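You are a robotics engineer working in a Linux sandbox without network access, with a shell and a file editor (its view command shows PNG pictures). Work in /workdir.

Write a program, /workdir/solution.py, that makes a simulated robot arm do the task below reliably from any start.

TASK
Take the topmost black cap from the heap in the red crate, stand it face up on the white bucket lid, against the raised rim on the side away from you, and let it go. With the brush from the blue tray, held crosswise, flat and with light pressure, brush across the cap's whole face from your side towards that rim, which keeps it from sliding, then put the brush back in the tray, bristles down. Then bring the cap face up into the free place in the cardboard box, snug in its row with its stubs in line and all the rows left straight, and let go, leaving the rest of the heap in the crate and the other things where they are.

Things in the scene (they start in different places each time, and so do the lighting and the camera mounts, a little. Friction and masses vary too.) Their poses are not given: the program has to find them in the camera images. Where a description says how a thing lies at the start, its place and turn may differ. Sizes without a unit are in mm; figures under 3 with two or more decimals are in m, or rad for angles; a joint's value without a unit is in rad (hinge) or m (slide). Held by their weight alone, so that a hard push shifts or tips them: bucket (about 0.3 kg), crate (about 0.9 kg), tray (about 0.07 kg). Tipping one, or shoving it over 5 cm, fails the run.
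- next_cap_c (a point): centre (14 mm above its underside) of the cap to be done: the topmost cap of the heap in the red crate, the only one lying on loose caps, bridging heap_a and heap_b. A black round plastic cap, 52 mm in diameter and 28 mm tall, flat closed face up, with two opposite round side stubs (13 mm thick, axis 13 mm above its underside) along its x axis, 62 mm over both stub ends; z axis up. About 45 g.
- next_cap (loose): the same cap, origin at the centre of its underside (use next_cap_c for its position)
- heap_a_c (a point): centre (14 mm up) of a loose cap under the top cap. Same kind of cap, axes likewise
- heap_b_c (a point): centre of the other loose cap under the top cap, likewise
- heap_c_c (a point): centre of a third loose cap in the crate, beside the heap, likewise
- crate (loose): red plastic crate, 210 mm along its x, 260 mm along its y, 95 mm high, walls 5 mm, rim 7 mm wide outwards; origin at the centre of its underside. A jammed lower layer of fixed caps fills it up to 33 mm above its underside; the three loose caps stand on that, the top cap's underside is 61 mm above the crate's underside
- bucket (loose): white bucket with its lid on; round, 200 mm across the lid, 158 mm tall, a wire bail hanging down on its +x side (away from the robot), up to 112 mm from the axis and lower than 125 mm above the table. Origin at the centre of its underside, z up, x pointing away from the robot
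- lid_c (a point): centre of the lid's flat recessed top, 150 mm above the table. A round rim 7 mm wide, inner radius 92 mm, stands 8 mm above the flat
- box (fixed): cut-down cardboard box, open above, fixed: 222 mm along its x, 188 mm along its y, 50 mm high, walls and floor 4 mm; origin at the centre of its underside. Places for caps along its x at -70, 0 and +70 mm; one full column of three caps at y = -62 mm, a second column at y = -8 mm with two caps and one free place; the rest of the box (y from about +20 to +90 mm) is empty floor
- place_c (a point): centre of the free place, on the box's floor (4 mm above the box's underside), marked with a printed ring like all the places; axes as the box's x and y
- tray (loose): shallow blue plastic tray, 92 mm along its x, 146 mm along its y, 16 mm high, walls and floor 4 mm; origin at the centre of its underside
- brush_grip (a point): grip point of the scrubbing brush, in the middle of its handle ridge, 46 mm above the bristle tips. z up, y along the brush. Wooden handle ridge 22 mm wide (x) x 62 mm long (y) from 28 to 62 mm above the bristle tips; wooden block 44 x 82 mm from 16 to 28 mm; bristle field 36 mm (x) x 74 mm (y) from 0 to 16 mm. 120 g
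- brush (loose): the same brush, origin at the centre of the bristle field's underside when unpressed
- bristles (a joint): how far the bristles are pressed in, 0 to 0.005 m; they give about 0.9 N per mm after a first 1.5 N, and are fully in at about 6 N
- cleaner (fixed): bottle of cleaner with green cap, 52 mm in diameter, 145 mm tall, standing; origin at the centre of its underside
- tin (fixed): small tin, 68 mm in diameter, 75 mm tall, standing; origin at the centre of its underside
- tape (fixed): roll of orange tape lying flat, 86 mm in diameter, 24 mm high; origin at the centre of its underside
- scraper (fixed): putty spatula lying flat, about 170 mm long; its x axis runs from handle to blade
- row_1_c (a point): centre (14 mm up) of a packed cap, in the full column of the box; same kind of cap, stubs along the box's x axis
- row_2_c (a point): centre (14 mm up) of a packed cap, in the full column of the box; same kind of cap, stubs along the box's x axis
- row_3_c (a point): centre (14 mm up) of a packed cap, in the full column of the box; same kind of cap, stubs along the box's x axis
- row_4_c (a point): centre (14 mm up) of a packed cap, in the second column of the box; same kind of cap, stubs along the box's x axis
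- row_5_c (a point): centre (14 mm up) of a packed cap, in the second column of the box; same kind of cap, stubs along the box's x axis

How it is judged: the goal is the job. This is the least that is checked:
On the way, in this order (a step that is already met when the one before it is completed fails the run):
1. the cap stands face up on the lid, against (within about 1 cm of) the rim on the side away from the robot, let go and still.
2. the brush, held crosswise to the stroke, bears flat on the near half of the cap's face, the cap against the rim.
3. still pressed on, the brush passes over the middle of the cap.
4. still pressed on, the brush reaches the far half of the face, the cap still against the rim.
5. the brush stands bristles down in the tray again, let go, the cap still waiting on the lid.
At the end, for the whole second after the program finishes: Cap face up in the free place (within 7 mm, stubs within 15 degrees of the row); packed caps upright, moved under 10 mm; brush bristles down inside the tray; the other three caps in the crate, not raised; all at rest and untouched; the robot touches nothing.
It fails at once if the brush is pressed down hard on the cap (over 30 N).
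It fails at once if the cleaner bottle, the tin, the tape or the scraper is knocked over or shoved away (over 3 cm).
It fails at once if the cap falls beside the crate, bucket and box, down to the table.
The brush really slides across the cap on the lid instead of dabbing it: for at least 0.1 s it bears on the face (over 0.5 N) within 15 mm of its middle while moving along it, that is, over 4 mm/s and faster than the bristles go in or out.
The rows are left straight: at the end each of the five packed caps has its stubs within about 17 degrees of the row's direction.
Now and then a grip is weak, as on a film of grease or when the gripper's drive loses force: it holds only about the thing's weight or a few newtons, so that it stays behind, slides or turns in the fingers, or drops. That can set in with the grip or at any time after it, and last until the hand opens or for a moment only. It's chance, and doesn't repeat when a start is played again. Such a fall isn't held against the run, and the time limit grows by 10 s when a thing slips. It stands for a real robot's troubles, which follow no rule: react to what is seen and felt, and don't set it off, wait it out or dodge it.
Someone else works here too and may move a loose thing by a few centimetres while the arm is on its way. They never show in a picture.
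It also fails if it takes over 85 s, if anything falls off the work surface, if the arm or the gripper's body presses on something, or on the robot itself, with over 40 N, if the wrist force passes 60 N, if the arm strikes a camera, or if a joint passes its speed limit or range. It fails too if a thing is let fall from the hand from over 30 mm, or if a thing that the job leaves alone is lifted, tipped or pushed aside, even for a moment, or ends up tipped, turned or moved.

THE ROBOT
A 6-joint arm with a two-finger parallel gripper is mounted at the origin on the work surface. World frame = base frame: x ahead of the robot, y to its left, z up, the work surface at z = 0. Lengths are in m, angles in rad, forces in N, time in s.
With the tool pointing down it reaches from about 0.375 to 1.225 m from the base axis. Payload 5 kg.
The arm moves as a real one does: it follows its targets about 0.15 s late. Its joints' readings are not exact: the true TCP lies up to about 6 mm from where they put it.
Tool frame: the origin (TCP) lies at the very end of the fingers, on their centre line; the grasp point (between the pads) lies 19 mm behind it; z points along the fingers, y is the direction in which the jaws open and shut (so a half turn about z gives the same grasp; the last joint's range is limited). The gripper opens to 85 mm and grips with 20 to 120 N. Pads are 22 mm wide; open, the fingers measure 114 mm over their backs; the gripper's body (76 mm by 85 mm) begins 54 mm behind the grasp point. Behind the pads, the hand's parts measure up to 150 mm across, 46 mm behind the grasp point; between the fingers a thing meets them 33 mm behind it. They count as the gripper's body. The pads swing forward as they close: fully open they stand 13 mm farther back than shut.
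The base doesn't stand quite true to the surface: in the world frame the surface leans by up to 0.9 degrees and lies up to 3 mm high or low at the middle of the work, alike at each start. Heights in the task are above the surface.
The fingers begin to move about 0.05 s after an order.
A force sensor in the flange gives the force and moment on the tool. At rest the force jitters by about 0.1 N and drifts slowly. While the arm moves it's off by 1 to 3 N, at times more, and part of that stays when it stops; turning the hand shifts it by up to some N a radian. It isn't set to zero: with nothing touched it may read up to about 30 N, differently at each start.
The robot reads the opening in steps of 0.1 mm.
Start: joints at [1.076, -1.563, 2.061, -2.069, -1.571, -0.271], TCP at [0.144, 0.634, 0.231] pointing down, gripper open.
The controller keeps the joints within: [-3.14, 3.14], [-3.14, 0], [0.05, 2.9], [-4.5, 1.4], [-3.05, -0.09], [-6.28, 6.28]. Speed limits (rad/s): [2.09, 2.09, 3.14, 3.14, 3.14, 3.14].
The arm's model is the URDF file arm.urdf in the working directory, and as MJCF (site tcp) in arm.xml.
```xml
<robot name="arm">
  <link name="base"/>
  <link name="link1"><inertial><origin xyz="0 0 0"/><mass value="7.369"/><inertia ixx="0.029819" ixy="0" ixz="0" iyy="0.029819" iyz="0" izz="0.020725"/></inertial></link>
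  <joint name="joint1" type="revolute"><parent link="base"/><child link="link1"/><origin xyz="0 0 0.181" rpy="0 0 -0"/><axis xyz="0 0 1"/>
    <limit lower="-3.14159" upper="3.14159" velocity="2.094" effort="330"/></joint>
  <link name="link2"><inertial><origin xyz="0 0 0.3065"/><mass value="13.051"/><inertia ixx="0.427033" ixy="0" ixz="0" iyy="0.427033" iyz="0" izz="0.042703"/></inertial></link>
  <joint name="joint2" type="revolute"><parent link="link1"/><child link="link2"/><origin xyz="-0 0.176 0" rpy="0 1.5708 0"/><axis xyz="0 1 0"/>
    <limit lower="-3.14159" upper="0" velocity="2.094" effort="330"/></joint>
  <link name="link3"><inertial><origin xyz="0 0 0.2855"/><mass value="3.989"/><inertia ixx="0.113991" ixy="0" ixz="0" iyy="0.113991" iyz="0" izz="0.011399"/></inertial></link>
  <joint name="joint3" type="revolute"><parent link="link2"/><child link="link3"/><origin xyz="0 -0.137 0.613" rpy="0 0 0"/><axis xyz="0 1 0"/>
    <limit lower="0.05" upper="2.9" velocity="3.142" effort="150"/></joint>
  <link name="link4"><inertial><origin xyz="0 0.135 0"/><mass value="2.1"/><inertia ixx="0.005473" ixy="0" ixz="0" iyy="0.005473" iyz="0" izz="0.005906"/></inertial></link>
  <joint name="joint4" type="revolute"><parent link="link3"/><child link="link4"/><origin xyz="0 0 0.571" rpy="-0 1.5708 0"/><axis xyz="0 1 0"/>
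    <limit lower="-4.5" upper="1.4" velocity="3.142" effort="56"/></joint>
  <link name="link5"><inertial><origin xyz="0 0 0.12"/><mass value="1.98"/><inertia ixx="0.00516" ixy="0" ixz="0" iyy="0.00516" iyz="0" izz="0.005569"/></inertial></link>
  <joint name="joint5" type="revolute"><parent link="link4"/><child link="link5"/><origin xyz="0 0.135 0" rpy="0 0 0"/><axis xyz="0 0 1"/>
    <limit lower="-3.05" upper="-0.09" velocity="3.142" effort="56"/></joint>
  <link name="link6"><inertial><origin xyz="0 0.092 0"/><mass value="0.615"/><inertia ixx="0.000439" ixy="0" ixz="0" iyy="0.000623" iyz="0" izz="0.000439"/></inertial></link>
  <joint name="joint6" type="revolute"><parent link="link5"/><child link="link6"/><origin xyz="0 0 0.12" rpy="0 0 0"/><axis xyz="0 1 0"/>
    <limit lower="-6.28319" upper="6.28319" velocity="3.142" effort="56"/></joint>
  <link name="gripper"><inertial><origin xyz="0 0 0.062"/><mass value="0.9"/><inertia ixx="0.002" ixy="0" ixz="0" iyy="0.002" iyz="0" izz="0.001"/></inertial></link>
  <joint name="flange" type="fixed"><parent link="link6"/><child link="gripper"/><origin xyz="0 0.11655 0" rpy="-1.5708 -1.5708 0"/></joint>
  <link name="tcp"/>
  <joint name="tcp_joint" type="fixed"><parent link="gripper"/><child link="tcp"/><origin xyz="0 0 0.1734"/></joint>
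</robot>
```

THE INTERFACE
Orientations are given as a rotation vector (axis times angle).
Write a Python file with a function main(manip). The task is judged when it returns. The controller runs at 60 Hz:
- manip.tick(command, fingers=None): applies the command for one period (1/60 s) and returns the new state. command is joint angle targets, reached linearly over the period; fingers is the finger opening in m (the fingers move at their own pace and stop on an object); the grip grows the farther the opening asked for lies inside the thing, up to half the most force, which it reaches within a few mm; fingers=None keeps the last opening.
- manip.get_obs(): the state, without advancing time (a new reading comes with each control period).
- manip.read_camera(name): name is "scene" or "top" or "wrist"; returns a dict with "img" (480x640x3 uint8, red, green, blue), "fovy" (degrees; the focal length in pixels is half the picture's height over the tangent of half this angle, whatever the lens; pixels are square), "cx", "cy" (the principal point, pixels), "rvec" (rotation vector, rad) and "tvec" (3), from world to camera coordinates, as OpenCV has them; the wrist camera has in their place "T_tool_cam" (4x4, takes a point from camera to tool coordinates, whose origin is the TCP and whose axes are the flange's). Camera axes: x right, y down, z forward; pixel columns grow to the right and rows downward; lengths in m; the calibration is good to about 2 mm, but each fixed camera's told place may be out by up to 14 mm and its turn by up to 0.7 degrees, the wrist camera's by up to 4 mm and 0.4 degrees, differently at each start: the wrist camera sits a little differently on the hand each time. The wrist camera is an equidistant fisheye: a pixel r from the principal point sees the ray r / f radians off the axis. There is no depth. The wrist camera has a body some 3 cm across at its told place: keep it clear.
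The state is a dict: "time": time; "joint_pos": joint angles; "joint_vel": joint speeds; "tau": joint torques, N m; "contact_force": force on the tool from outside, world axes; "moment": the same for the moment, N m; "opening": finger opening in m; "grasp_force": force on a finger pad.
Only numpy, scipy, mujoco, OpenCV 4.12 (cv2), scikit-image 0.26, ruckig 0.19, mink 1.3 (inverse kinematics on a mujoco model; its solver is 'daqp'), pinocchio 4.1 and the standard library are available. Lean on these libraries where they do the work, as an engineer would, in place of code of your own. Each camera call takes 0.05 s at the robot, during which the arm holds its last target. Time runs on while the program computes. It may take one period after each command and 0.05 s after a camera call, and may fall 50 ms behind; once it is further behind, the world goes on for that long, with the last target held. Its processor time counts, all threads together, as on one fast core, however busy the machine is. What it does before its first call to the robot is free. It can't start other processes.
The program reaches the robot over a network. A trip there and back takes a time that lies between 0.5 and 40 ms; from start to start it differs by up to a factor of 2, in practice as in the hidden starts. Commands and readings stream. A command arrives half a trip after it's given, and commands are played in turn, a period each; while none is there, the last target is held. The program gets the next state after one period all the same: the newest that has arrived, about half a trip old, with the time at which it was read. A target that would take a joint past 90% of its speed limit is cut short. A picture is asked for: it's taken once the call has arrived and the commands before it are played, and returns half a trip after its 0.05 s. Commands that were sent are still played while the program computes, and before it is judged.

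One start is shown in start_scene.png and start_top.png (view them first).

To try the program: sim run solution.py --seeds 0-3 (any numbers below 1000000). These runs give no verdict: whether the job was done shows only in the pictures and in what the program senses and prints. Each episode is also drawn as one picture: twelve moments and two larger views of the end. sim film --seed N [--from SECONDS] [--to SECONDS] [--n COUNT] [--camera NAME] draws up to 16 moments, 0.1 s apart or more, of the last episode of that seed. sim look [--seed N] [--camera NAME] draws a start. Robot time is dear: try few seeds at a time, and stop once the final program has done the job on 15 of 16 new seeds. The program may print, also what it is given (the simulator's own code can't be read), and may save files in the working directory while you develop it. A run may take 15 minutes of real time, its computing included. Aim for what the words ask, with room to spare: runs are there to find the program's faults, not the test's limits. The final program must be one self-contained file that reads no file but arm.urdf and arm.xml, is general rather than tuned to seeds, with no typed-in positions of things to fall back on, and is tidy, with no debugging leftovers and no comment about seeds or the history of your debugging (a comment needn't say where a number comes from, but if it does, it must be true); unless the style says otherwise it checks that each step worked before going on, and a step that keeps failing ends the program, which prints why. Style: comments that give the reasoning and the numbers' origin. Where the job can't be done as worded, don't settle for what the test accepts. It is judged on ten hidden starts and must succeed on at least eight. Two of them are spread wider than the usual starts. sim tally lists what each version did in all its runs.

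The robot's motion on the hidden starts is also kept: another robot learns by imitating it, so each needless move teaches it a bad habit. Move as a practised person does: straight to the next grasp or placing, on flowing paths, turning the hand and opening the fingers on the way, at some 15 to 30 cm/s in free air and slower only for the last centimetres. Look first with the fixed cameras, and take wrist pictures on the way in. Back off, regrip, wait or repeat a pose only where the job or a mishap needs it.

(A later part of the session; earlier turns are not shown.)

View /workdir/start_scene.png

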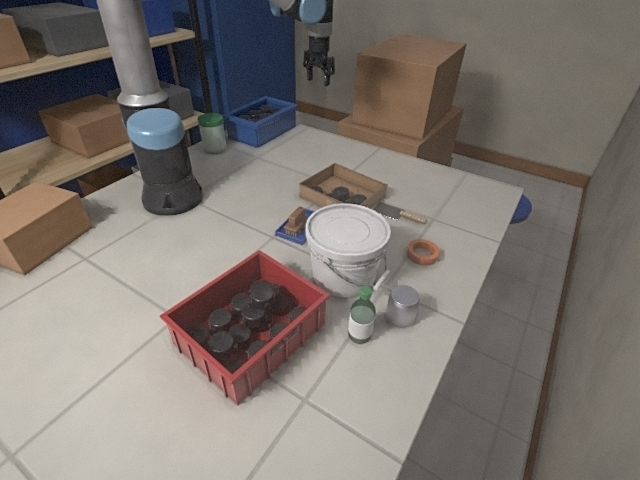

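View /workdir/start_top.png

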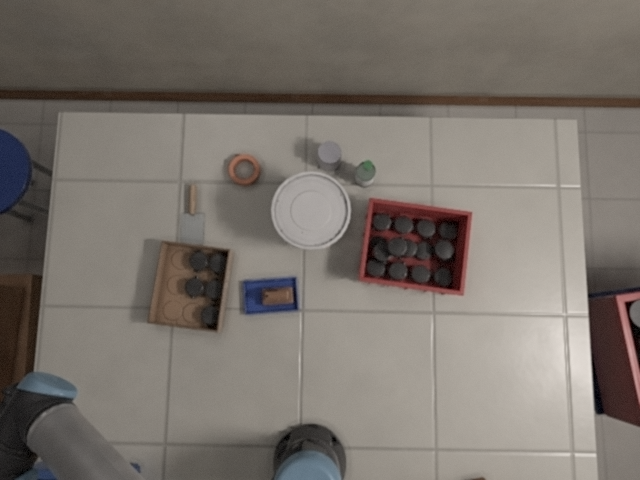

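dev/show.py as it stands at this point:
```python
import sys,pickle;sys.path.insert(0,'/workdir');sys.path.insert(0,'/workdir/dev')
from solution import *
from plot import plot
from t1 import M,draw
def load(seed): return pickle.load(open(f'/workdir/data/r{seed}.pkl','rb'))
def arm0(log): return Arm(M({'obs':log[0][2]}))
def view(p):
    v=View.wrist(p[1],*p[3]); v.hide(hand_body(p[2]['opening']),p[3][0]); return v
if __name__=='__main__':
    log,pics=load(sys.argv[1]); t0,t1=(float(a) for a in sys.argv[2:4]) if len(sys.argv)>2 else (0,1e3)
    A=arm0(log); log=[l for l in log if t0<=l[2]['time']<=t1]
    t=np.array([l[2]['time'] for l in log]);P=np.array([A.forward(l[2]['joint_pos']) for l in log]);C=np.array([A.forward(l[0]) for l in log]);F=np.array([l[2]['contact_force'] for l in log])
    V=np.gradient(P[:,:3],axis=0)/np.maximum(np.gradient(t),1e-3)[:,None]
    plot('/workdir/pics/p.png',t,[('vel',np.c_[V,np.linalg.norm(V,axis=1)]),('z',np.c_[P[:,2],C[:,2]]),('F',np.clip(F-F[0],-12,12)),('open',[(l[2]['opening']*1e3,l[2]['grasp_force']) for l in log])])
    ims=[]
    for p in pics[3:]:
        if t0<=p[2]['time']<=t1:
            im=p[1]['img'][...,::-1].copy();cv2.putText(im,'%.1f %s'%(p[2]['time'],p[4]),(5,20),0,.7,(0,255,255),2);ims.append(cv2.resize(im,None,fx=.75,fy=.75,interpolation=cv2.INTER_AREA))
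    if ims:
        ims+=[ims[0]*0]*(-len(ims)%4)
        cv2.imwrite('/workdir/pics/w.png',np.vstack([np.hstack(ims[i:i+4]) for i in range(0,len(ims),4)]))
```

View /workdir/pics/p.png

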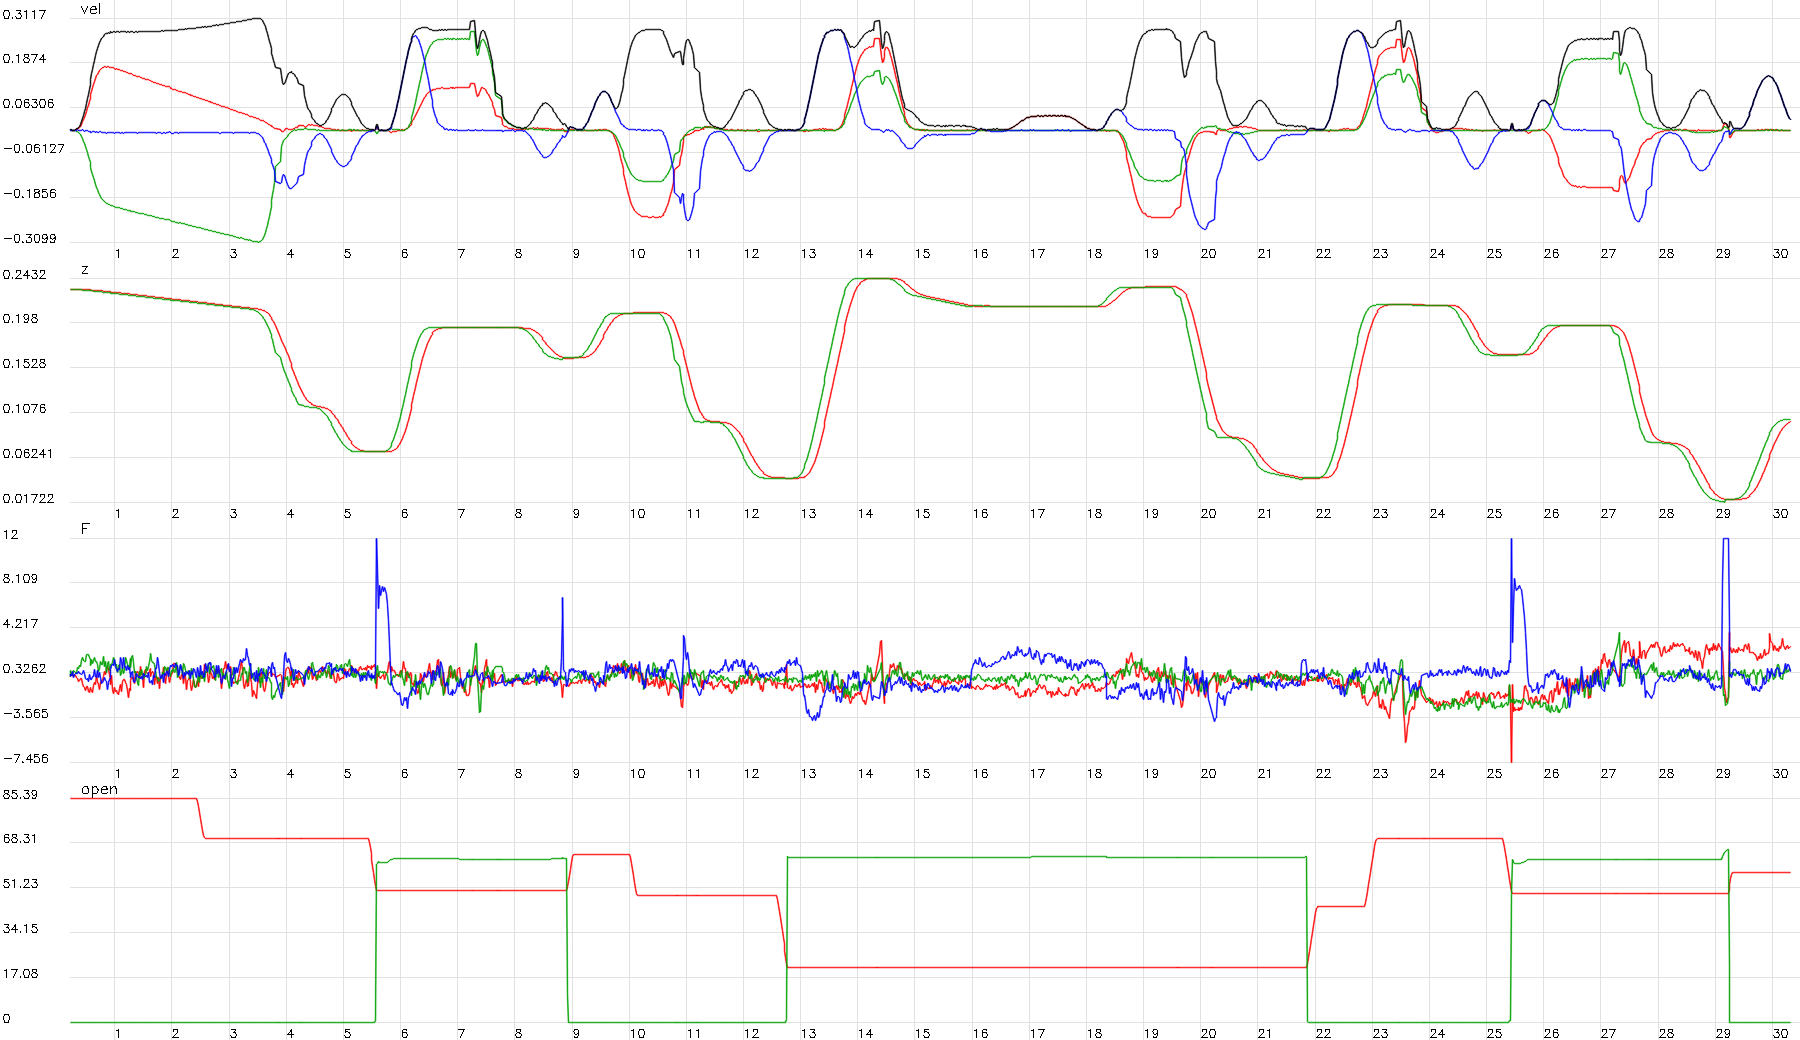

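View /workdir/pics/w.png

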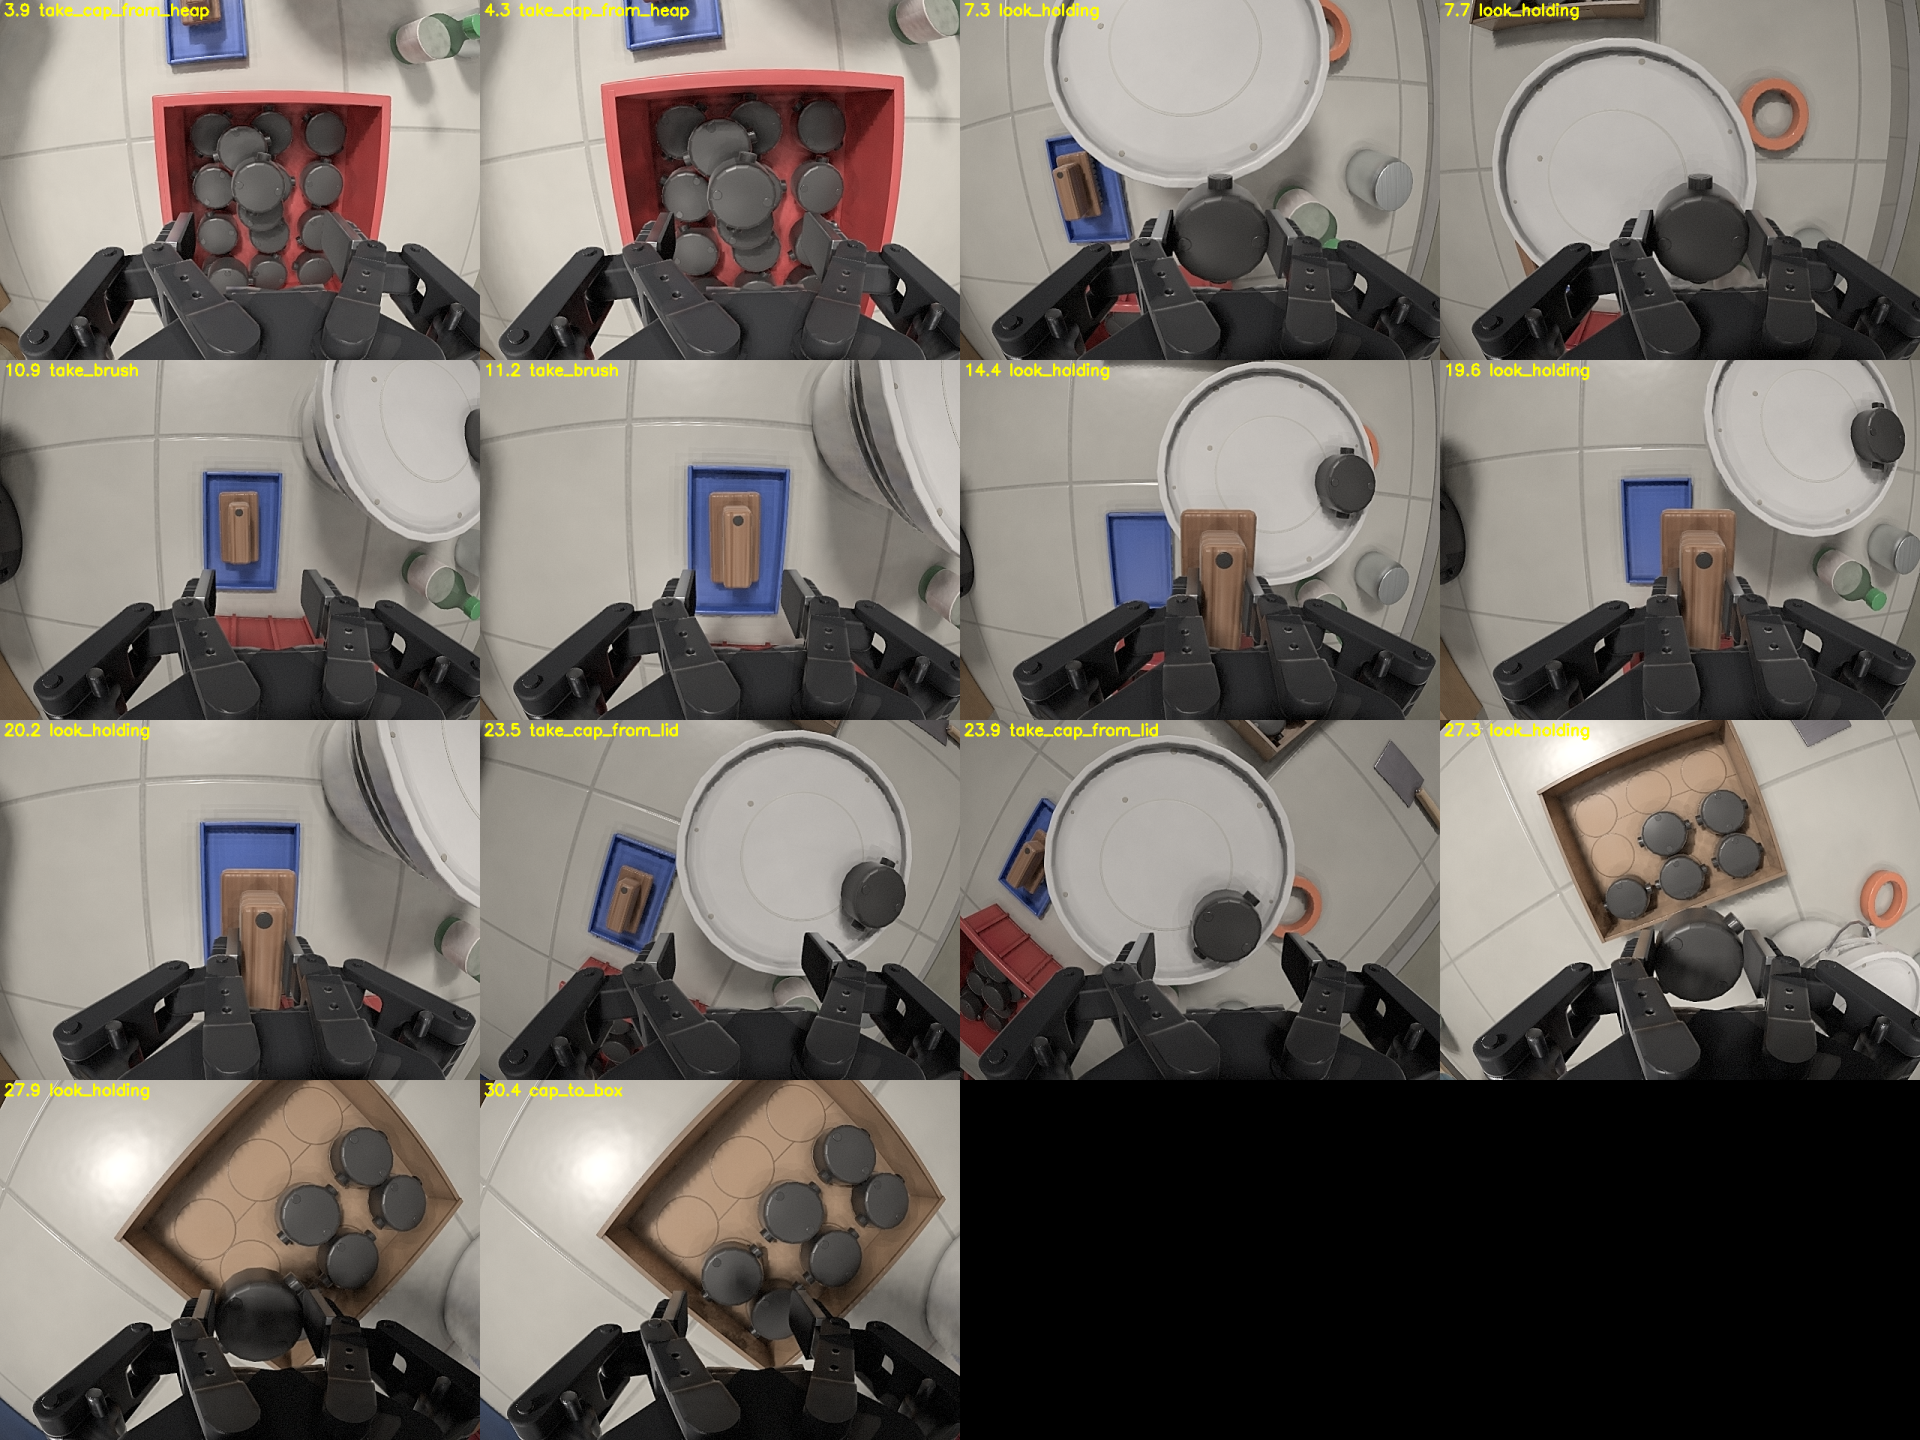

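```bash
cd /workdir; cat > dev/t3.py <<'E'
import sys;sys.path.insert(0,'/workdir/dev')
from show import *
def zoom(p,v,c,items,half=85,k=3.7):
    u=v.project(c).astype(int); im=cv2.copyMakeBorder(p[1]['img'],200,200,200,200,0)[200+u[1]-half:200+u[1]+half,200+u[0]-half:200+u[0]+half]
    im=(255*(cv2.resize(im,None,fx=k,fy=k,interpolation=cv2.INTER_CUBIC)/255.)**.55).astype('u1')
    for E,pp,col in items:
        for w in v.project(place(E[:,:3],pp)): cv2.circle(im,tuple((((w-u+half+.5)*k-.5)*16).astype(int).tolist()),16,col,-1,cv2.LINE_AA,4)
    return im
if __name__=='__main__':
  rows=[]
  for seed,lid,cap in((5,pose(.5855,.144,-.0003),pose(.648,.144,.1497)),(6,pose(.7046,.0725,-.0005),pose(.7695,.0725,.1495))):
    log,pics=load(seed);r=[]
    for i in (6,15):
        v=view(pics[i]);l,q=locate_lid(v,lid,.01)
        if i==6: c=compose(v.hand,pose(0,0,-.012+.0037))
        else: c,_=locate_cap(v,pose(*cap[:2],l[2]+.15),.01)
        say(l,c,c-l)
        r.append(zoom(pics[i],v,c[:3]+[0,0,.014],[(CAP[::2],c,(0,255,0)),(model(circle(26,0,24)),c,(255,0,0)),(CAP_MARKS,c,(0,255,255)),(LID,l,(255,255,0))]))
    v=view(pics[-1]);r.append(zoom(pics[-1],v,v.hand[:3]-[0,0,.07],[]))
    rows.append(np.hstack(r))
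  cv2.imwrite('pics/z.png',np.vstack(rows)[...,::-1])
E
python3 dev/t3.py
```

View /workdir/pics/z.png

```text
[585.9 145.1  -0.7   0. ] [643.  131.4 184.9  89.7] [ 57.1 -13.6 185.6  89.7]
[ 5.755e+02  1.340e+02 -3.000e-01  0.000e+00] [638.  134.  149.7   0. ] [ 62.5   0.  150.    0. ]
[7.05e+02 7.25e+01 2.00e-01 0.00e+00] [758.3  57.  184.8  90. ] [ 53.3 -15.5 184.5  90. ]
[ 6.946e+02  6.250e+01 -5.000e-01  0.000e+00] [759.5  62.5 149.5   0. ] [ 64.9   0.  150.    0. ]
Traceback (most recent call last):
  File "/workdir/dev/t3.py", line 21, in <module>
    cv2.imwrite('pics/z.png',np.vstack(rows)[...,::-1])
                             ~~~~~~~~~^^^^^^
ValueError: all the input array dimensions except for the concatenation axis must match exactly, but along dimension 1, the array at index 0 has size 1706 and the array at index 1 has size 1572
```

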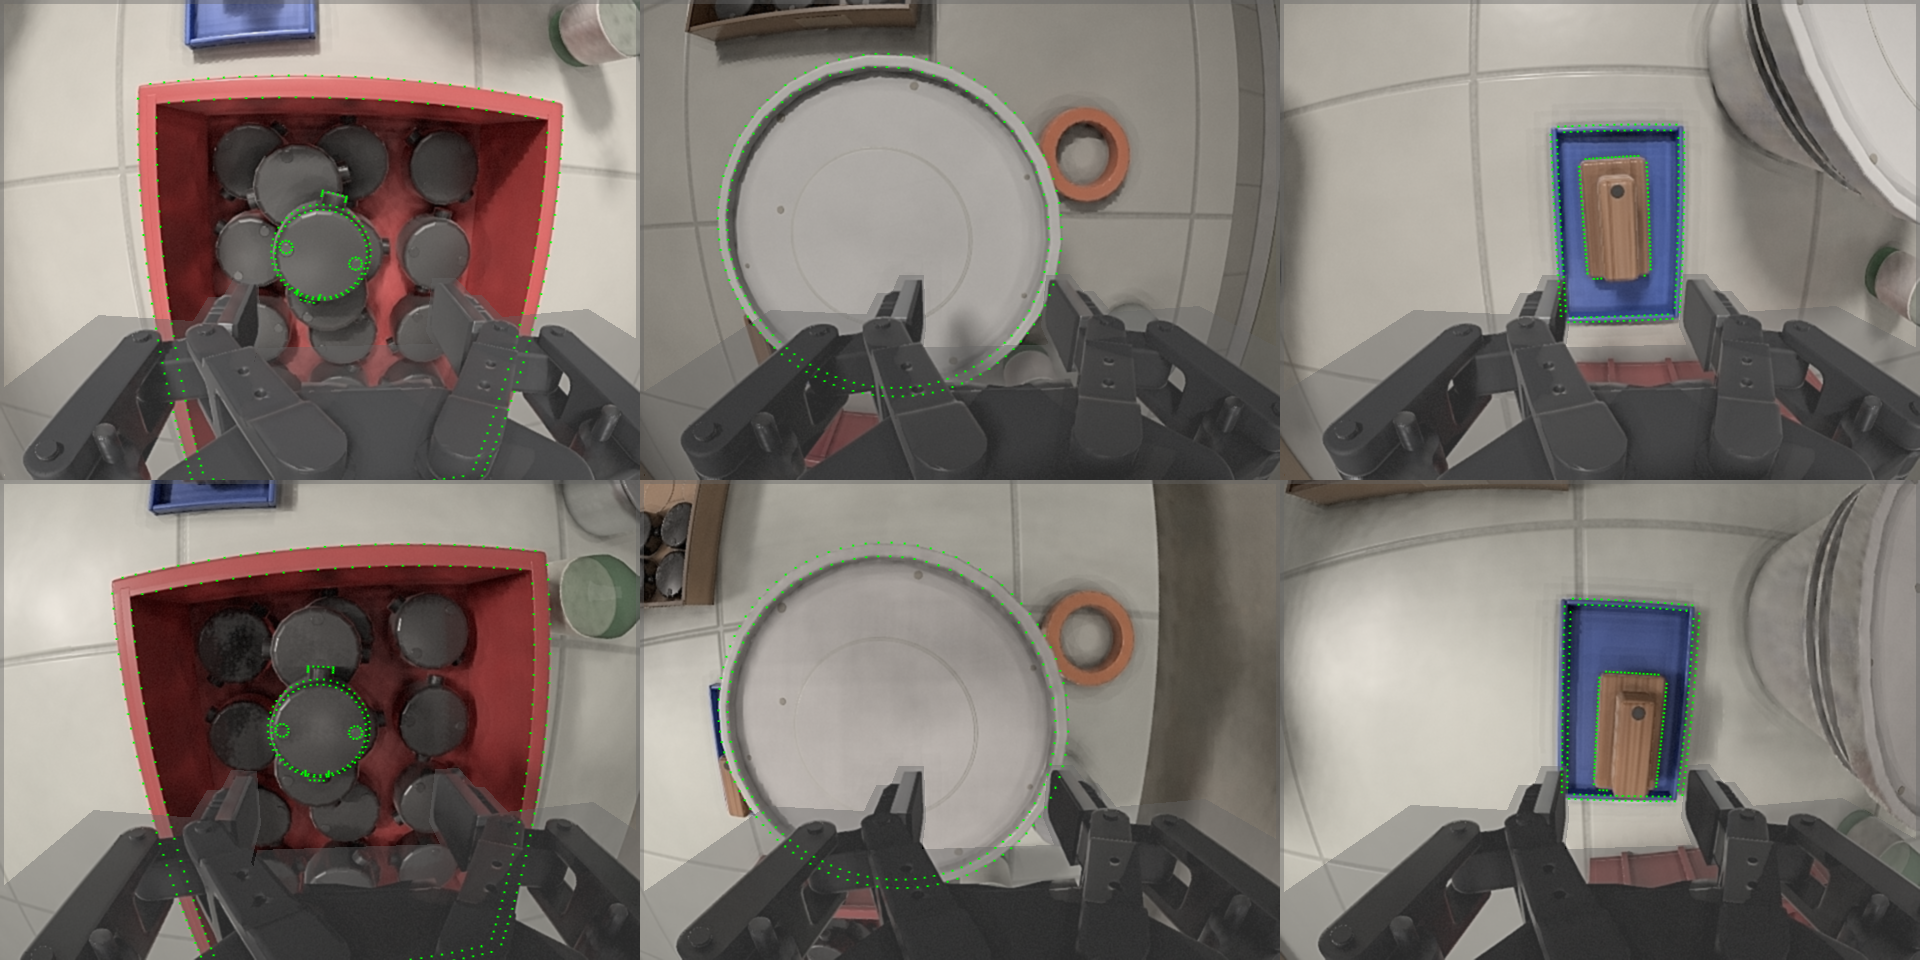

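```bash
cd /workdir; sed -i 's/for i in (6,15)/for i in (6,13)/' dev/t3.py; python3 dev/t3.py
```

View /workdir/pics/z.png

```text
[585.9 145.1  -0.7   0. ] [643.  131.4 184.9  89.7] [ 57.1 -13.6 185.6  89.7]
[585.7 144.   -0.6   0. ] [649.  143.2 149.2  90. ] [ 63.3  -0.8 149.8  90. ]
[7.05e+02 7.25e+01 2.00e-01 0.00e+00] [758.3  57.  184.8  90. ] [ 53.3 -15.5 184.5  90. ]
[ 7.044e+02  7.190e+01 -2.000e-01  0.000e+00] [768.5  72.4 149.7  90. ] [ 64.2   0.5 149.9  90. ]
```

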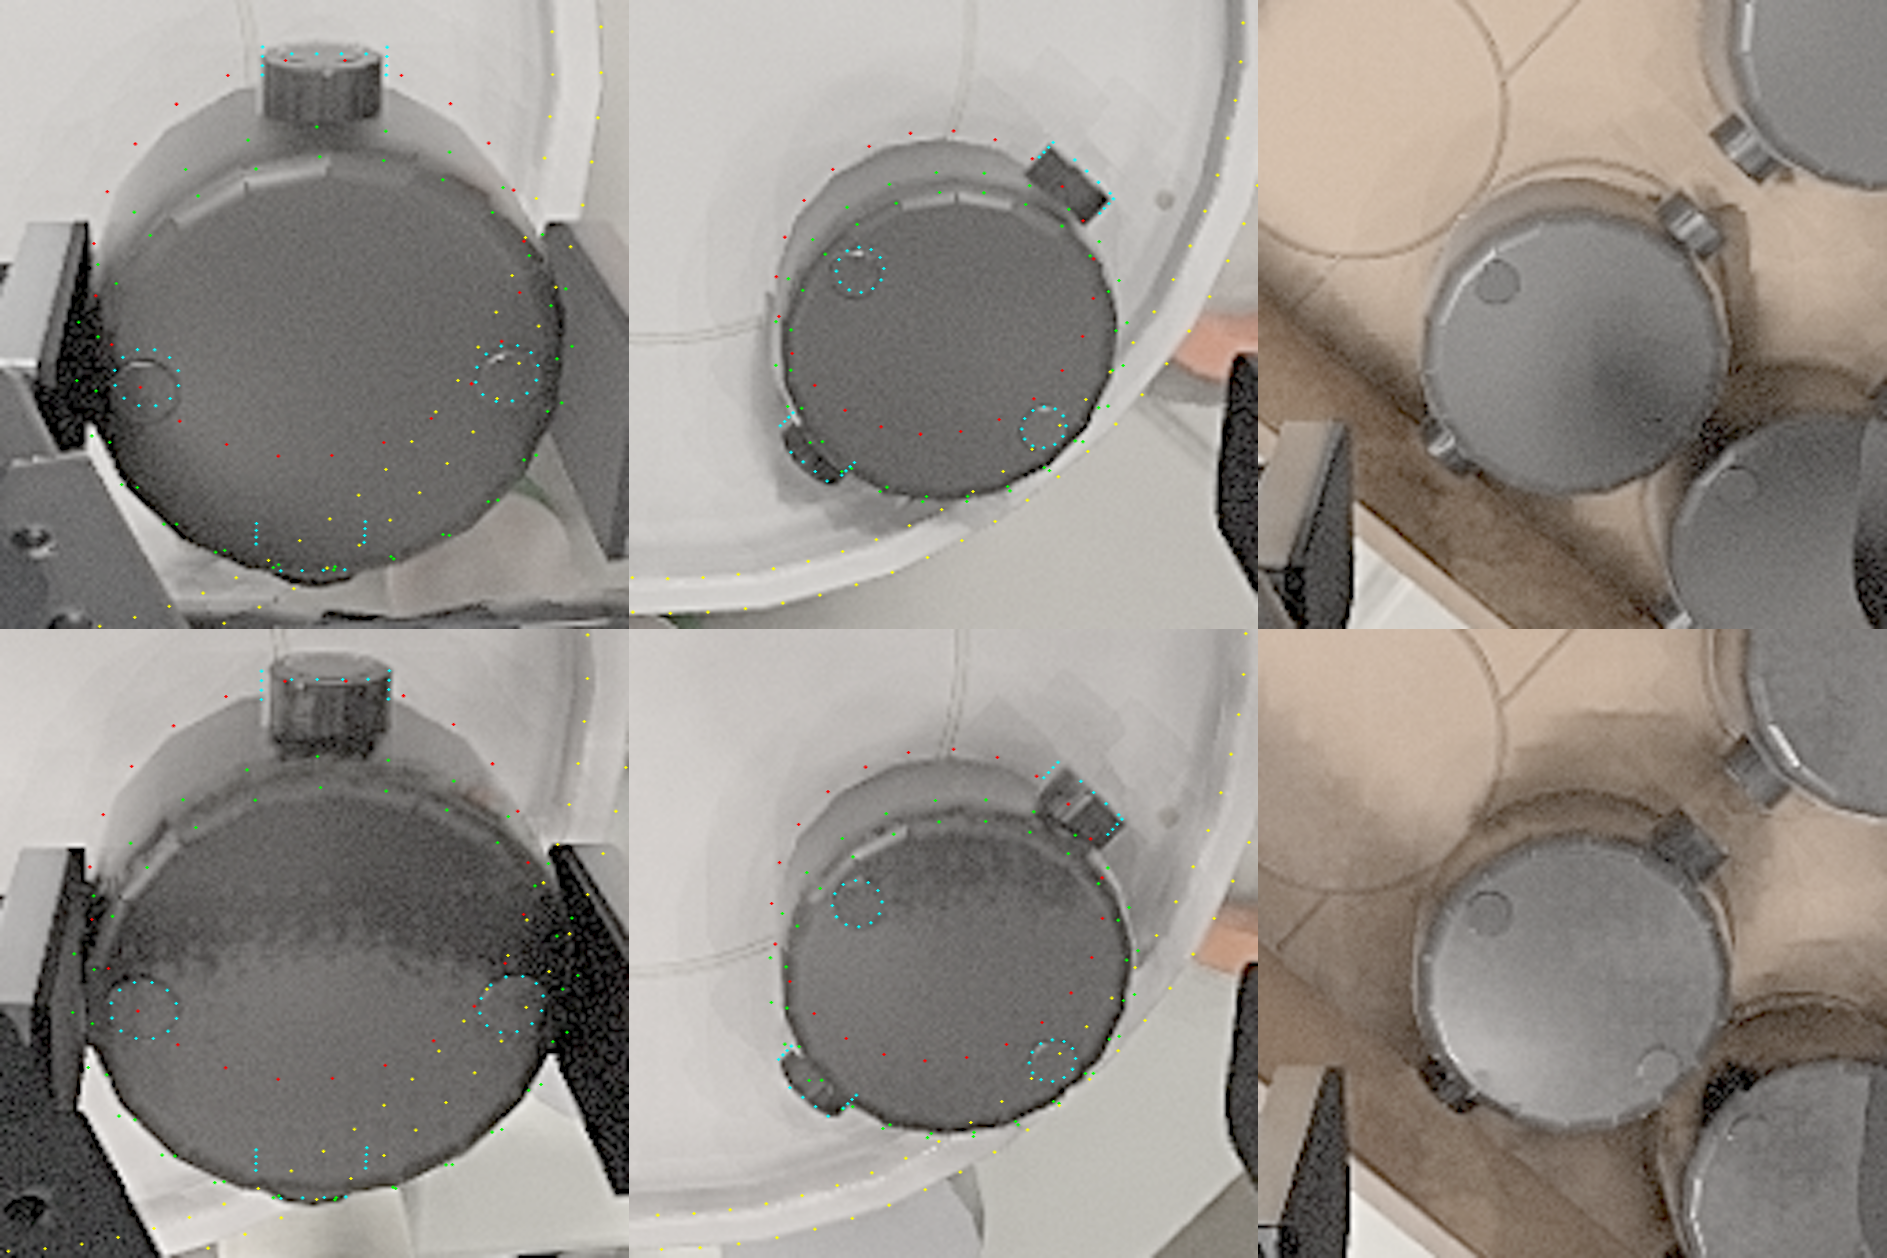

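```bash
cd /workdir; cat > dev/t4.py <<'E'
import sys;sys.path.insert(0,'/workdir/dev')
from t3 import *
from scipy.optimize import minimize
data=[]
for seed,lid,cap in((5,pose(.5855,.144,-.0003),pose(.649,.1435,.1497,1.6)),(6,pose(.7046,.0725,-.0005),pose(.769,.0725,.1495,1.57))):
    log,pics=load(seed)
    for i in (6,13,12,16,4):
        v=view(pics[i])
        if i==6: c=compose(v.hand,pose(0,0,-.012+.0037))
        elif i==4: c,_=locate_cap(v,pose(*v.hand[:2],.0597),.015)
        elif i==16:
            b,_=locate(v,BOX,{5:pose(.49,.4128,0,-.084),6:pose(.395,.278,0,-.122)}[seed],.01); c,_=locate_cap(v,compose(b,pose(0,-.007,.004)),.006);c[3]=b[3]
        else:
            l,q=locate_lid(v,lid,.01);c,_=locate_cap(v,pose(*cap[:2],l[2]+.15),.01)
        data.append((v,c,pics[i]))
def score(v,E,c,G):
    uv=v.project(place(E[:,:3],c));t=v.project(place(E[:,:3]+1e-4*E[:,3:],c))-uv;n=np.c_[-t[:,1],t[:,0]]/np.linalg.norm(t,axis=1)[:,None]
    f=lambda u:cv2.remap(G,u.astype('f')[None],None,cv2.INTER_LINEAR)[0]
    g=np.abs(f(uv+.6*n)-f(uv-.6*n));return (g/(g+6))[v.sees(uv)].sum()
def parts(a,v,c):
    e=place(v.eye,inverse(c))[:2];e/=np.linalg.norm(e)
    B=circle(a[3],0,48);B=B[B[:,:2]@e>.4*a[3]]
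    Sh=circle(a[1],a[2],48)
    return model(circle(a[0],28,48),Sh,B,*(p for s in(1,-1) for p in (circle(a[5],28,10,y=s*a[4]),line((s*27,a[6],13),(s*30,a[6],13),4),line((s*27,-a[6],13),(s*30,-a[6],13),4))))
a=np.array([23.,25,26,24.8,18.3,3.2,6]);G=[d[0].grey() for d in data];C=[d[1] for d in data]
for it in range(3):
    for k,(v,c,_) in enumerate(data):
        E=parts(a,v,C[k]);best=None
        for x0 in ([0,0,0],[1,0,0],[-1,0,0],[0,1,0],[0,-1,0]):
            r=minimize(lambda x:-score(v,E,C[k]+pose(x[0]*MM,x[1]*MM,0,x[2]*.03),G[k]),x0,method='Nelder-Mead',options=dict(initial_simplex=x0+np.vstack([np.zeros(3),np.eye(3)*.6]),maxfev=70))
            if best is None or r.fun<best.fun:best=r
        x=best.x;C[k]=C[k]+pose(x[0]*MM,x[1]*MM,0,x[2]*.03)
    for j in range(7):
        ds=np.arange(-1.5,1.51,.1);sc=[sum(score(d[0],parts(a+dd*np.eye(7)[j],d[0],c),c,g) for d,c,g in zip(data,C,G)) for dd in ds]
        if j==2: ds=ds; 
        a[j]+=ds[np.argmax(sc)]*(1 if j!=0 or it>0 else 0)
    print(a)
for d,c in zip(data,C): say(c-d[1])
ims=[zoom(d[2],d[0],c[:3]+[0,0,.014],[(parts(a,d[0],c),c,(0,255,0))],80,2.4) for d,c in zip(data,C)]
cv2.imwrite('pics/z.png',np.vstack([np.hstack(ims[:5]),np.hstack(ims[5:])])[...,::-1])
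E
python3 dev/t4.py
```

View /workdir/pics/z.png

```text
[23.  24.8 25.6 24.8 18.3  3.2  6.2]
[23.1 24.8 25.5 24.9 18.3  3.2  6.2]
[23.1 24.8 25.5 25.  18.3  3.2  6.2]
[-0.1 -0.8  0.   0.6]
[ 0.8  0.7  0.  -1.1]
[ 0.8 -0.   0.   0.2]
[ 0.1 -2.   0.  -1.3]
[ 0.1  0.1  0.  -0.9]
[ 0.5  0.3  0.  -0.6]
[ 0.3 -0.3  0.  -0.3]
[0.7 1.  0.  0.5]
[ 0.1 -2.1  0.  -2.4]
[0.6 0.4 0.  1.1]
```

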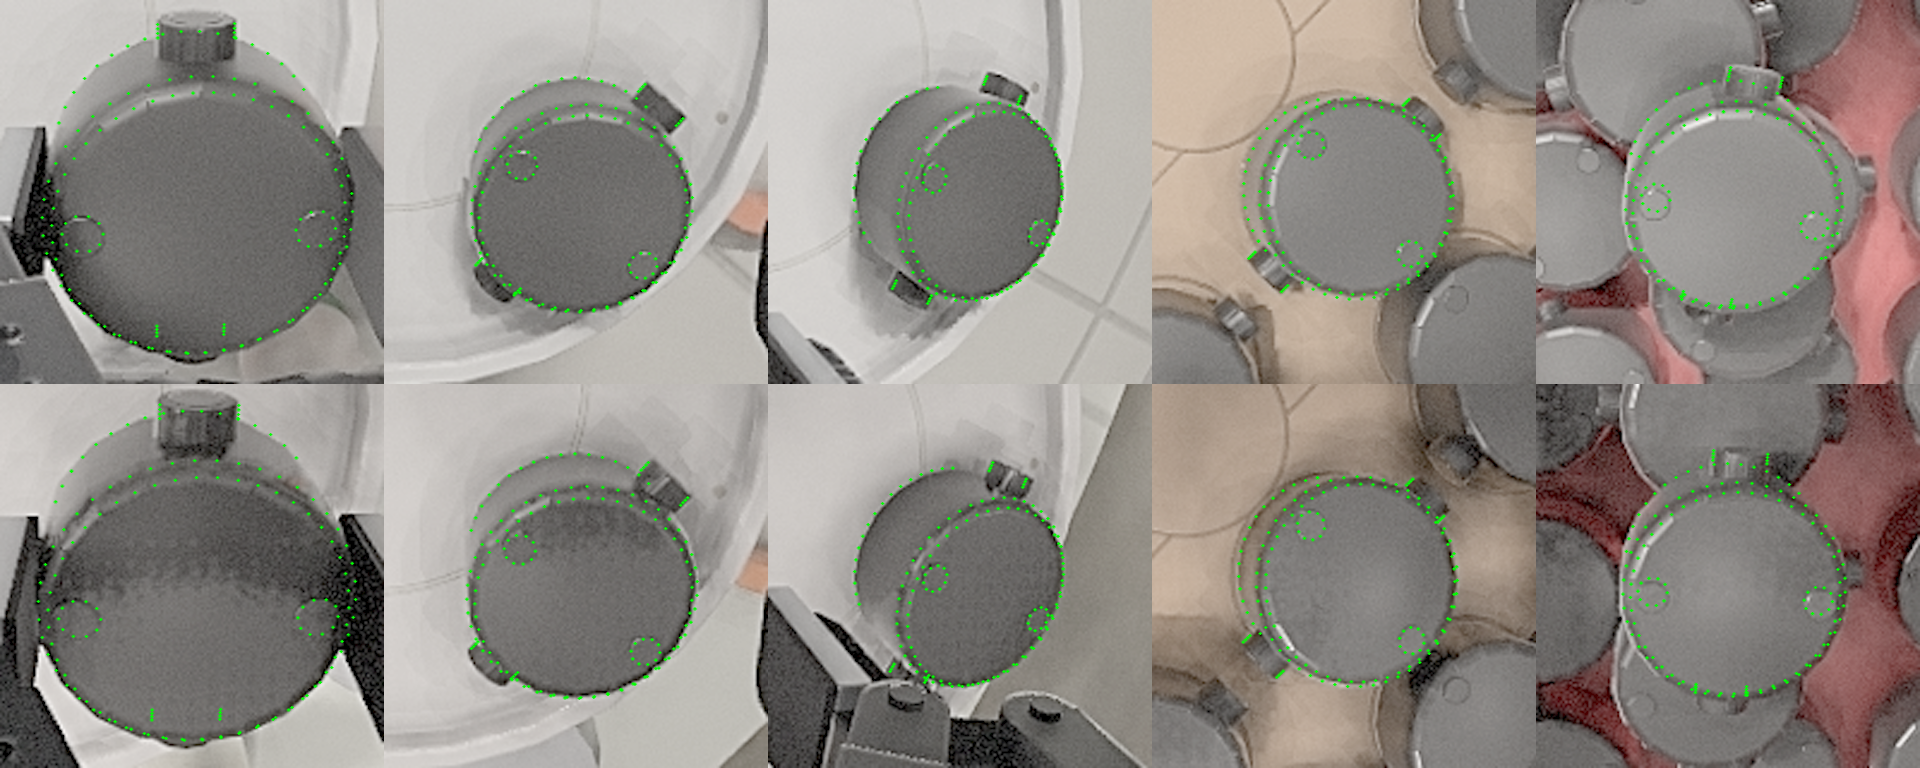

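```bash
cd /workdir; cat > dev/t5.py <<'E'
import sys;sys.path.insert(0,'/workdir/dev')
from t3 import *
for seed,b in((5,pose(.4367,.0204,.004,.066)),(6,pose(.5336,-.0064,.0036,-.054))):
    log,pics=load(seed)
    for i in (7,8,9,11):
        v=view(pics[i])
        g=b if i<9 else compose(v.hand,pose(0,0,-.038,-np.pi/2))
        p,q=v.fit(v.warmth(),brush_outline(v,g),g,pose(.02,.02,.02,.2),(6,4,3,2),signed=True)
        h,qh=v.fit(-v.warmth(),model(circle(3.7,62,24)),compose(p,pose(0,.022)),pose(.02,.02),(8,6,4,3,2),signed=True)
        say(compose(inverse(g),p),q,compose(inverse(p),h),qh)
    A=arm0(log)
    if seed==5:
        for l in log:
            if 28.95<l[2]['time']<29.3: print(round(l[2]['time'],3),(A.forward(l[0])[2]*1e3).round(2),(A.forward(l[2]['joint_pos'])[2]*1e3).round(2),(l[2]['contact_force']-log[0][2]['contact_force']).round(1))
E
python3 dev/t5.py
```

```text
[-0.   0.3  0.   0.4] 1.0 [-0.5 24.8  0.   0. ] 0.75
[-0.  -0.3 -1.7  0.1] 1.0 [ 0.1 24.6  0.   0. ] 0.71
[ 0.3 -2.4 -5.4 -0. ] 1.0 [ 0.4 23.8 -0.   0. ] 1.0
[ 0.2 -1.6 -5.5  0.1] 1.0 [ 0.4 22.9  0.   0. ] 1.0
28.958 19.95 28.53 [ 2.3 -0.1 -0.6]
28.975 19.6 27.34 [ 2.8 -0.3 -1.1]
28.992 19.3 26.27 [ 2.3  0.2 -1.2]
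29.008 19.05 25.23 [ 2.7  0.3 -0.8]
29.025 18.82 24.34 [ 2.2  0.5 -0.9]
29.042 18.62 23.49 [ 2.4  0.1 -1. ]
29.058 18.42 22.74 [ 2.8 -0.4 -0.9]
29.075 18.22 22.09 [ 2.6 -0.2 -0.8]
29.092 18.02 21.48 [ 2.5 -0.2 -1. ]
29.108 17.82 20.98 [ 2.3 -0.1 -0.8]
29.125 17.62 20.5 [2.1 0.1 8.2]
29.142 17.42 20.25 [ 0.4 -1.7 22. ]
29.158 17.22 20.15 [-1.  -1.6 27.5]
29.175 20.15 20.08 [-1.6 -2.6 30.3]
29.192 20.15 20.02 [-2.3 -2.5 34.6]
29.208 20.15 19.97 [-1.9 -2.4 38.7]
29.225 20.15 19.94 [-1.9 -1.8 37.4]
29.242 20.15 19.96 [3.8 1.2 4.3]
29.258 20.15 19.77 [2.3 0.1 0. ]
29.275 20.15 19.59 [2.5 0.3 0.1]
29.292 20.15 19.5 [ 2.1  0.3 -0.1]
[ 0.7  0.7  5.2 -0.1] 0.95 [-0.8 23.9  0.   0. ] 0.67
[-0.2  0.1  1.4 -0. ] 1.0 [-0.3 23.9  0.   0. ] 0.62
[ 0.1 -2.  -5.9 -0. ] 1.0 [ 0.6 23.6  0.   0. ] 1.0
[-0.1 -1.9 -5.  -0.2] 1.0 [ 0.6 23.9  0.   0. ] 1.0
```

```bash
cd /workdir; cat > dev/t5.py <<'E'
import sys;sys.path.insert(0,'/workdir/dev')
from t3 import *
rows=[]
for seed,b in((5,pose(.4367,.0204,.004,.066)),(6,pose(.5336,-.0064,.0036,-.054))):
    log,pics=load(seed);r=[]
    for i in (8,9,11):
        v=view(pics[i])
        g=b if i<9 else compose(v.hand,pose(0,0,-.038,-np.pi/2))
        r.append(zoom(pics[i],v,place(np.array([0,.02,.04]),g),[(brush_outline(v,g),g,(0,255,0)),(model(circle(3.7,62,16,y=24),rectangle(22,62,62,3)),g,(0,255,255))],80,3.9))
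        print([ [np.round((v.fit(im,brush_outline(v,g),g,pose(.02,.02,.02,.2),(4,3,2),signed=sg)[0]-g)[:3]*1e3,1)] for im,sg in((v.rgb,False),(v.rgb[...,0]-v.rgb[...,2],True))])
    rows.append(np.hstack(r))
cv2.imwrite('pics/z.png',np.vstack(rows)[...,::-1])
E
python3 dev/t5.py
```

View /workdir/pics/z.png

```text
[[array([ 0.5, -0.9, -4.8])], [array([ 0.2, -0.9, -3.4])]]
[[array([ 0.1, -1.8, -2.8])], [array([ 0.2, -2.2, -5.1])]]
[[array([ 0.9, -1. , -0.8])], [array([ 0. , -1.7, -4.1])]]
[[array([-0.1, -0.7, -0.6])], [array([-0. , -0.4, -2.4])]]
[[array([-0.1, -1.2, -3.3])], [array([-0.1, -1.6, -4.3])]]
[[array([ 0.2, -1.4, -4.9])], [array([-0.2, -1.4, -3.6])]]
```

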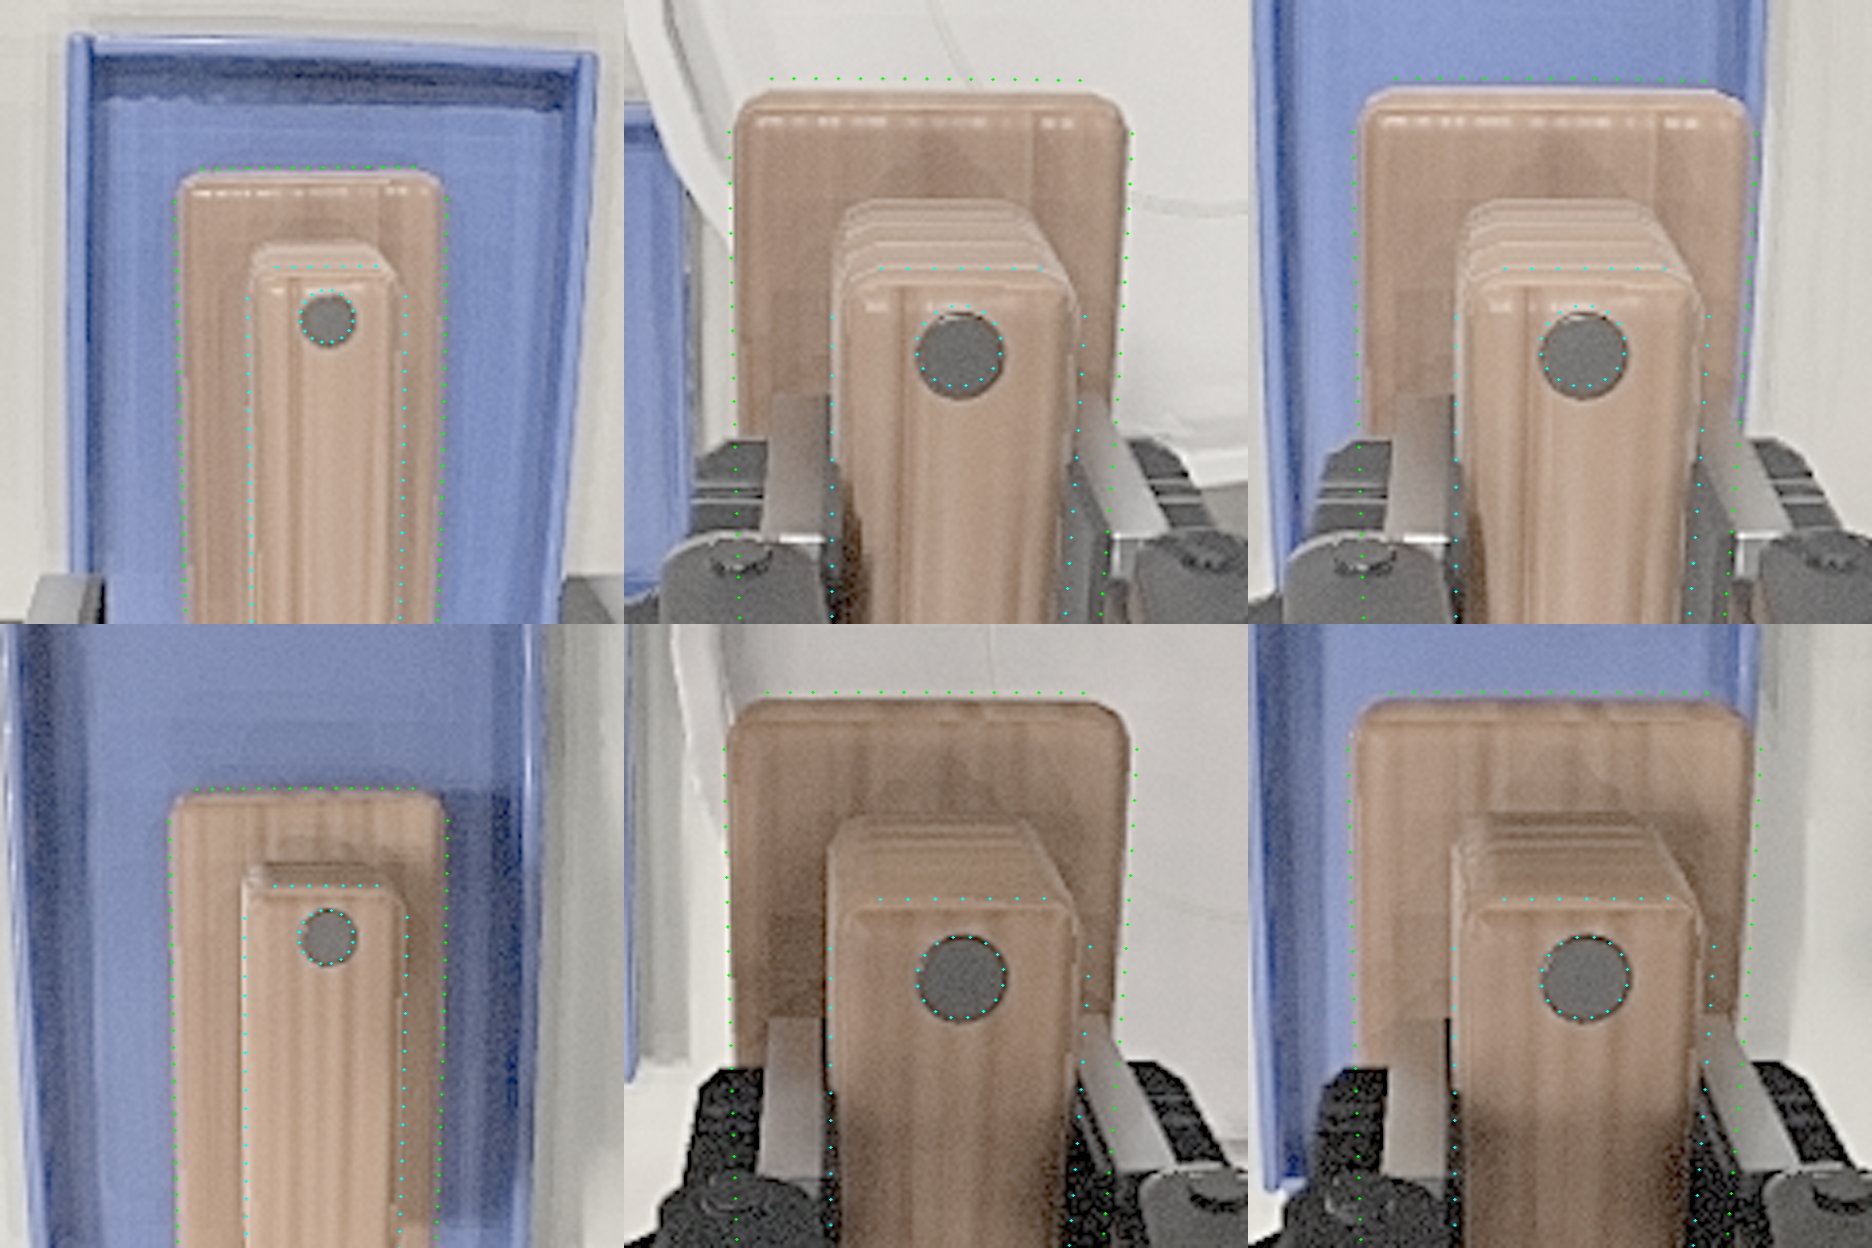

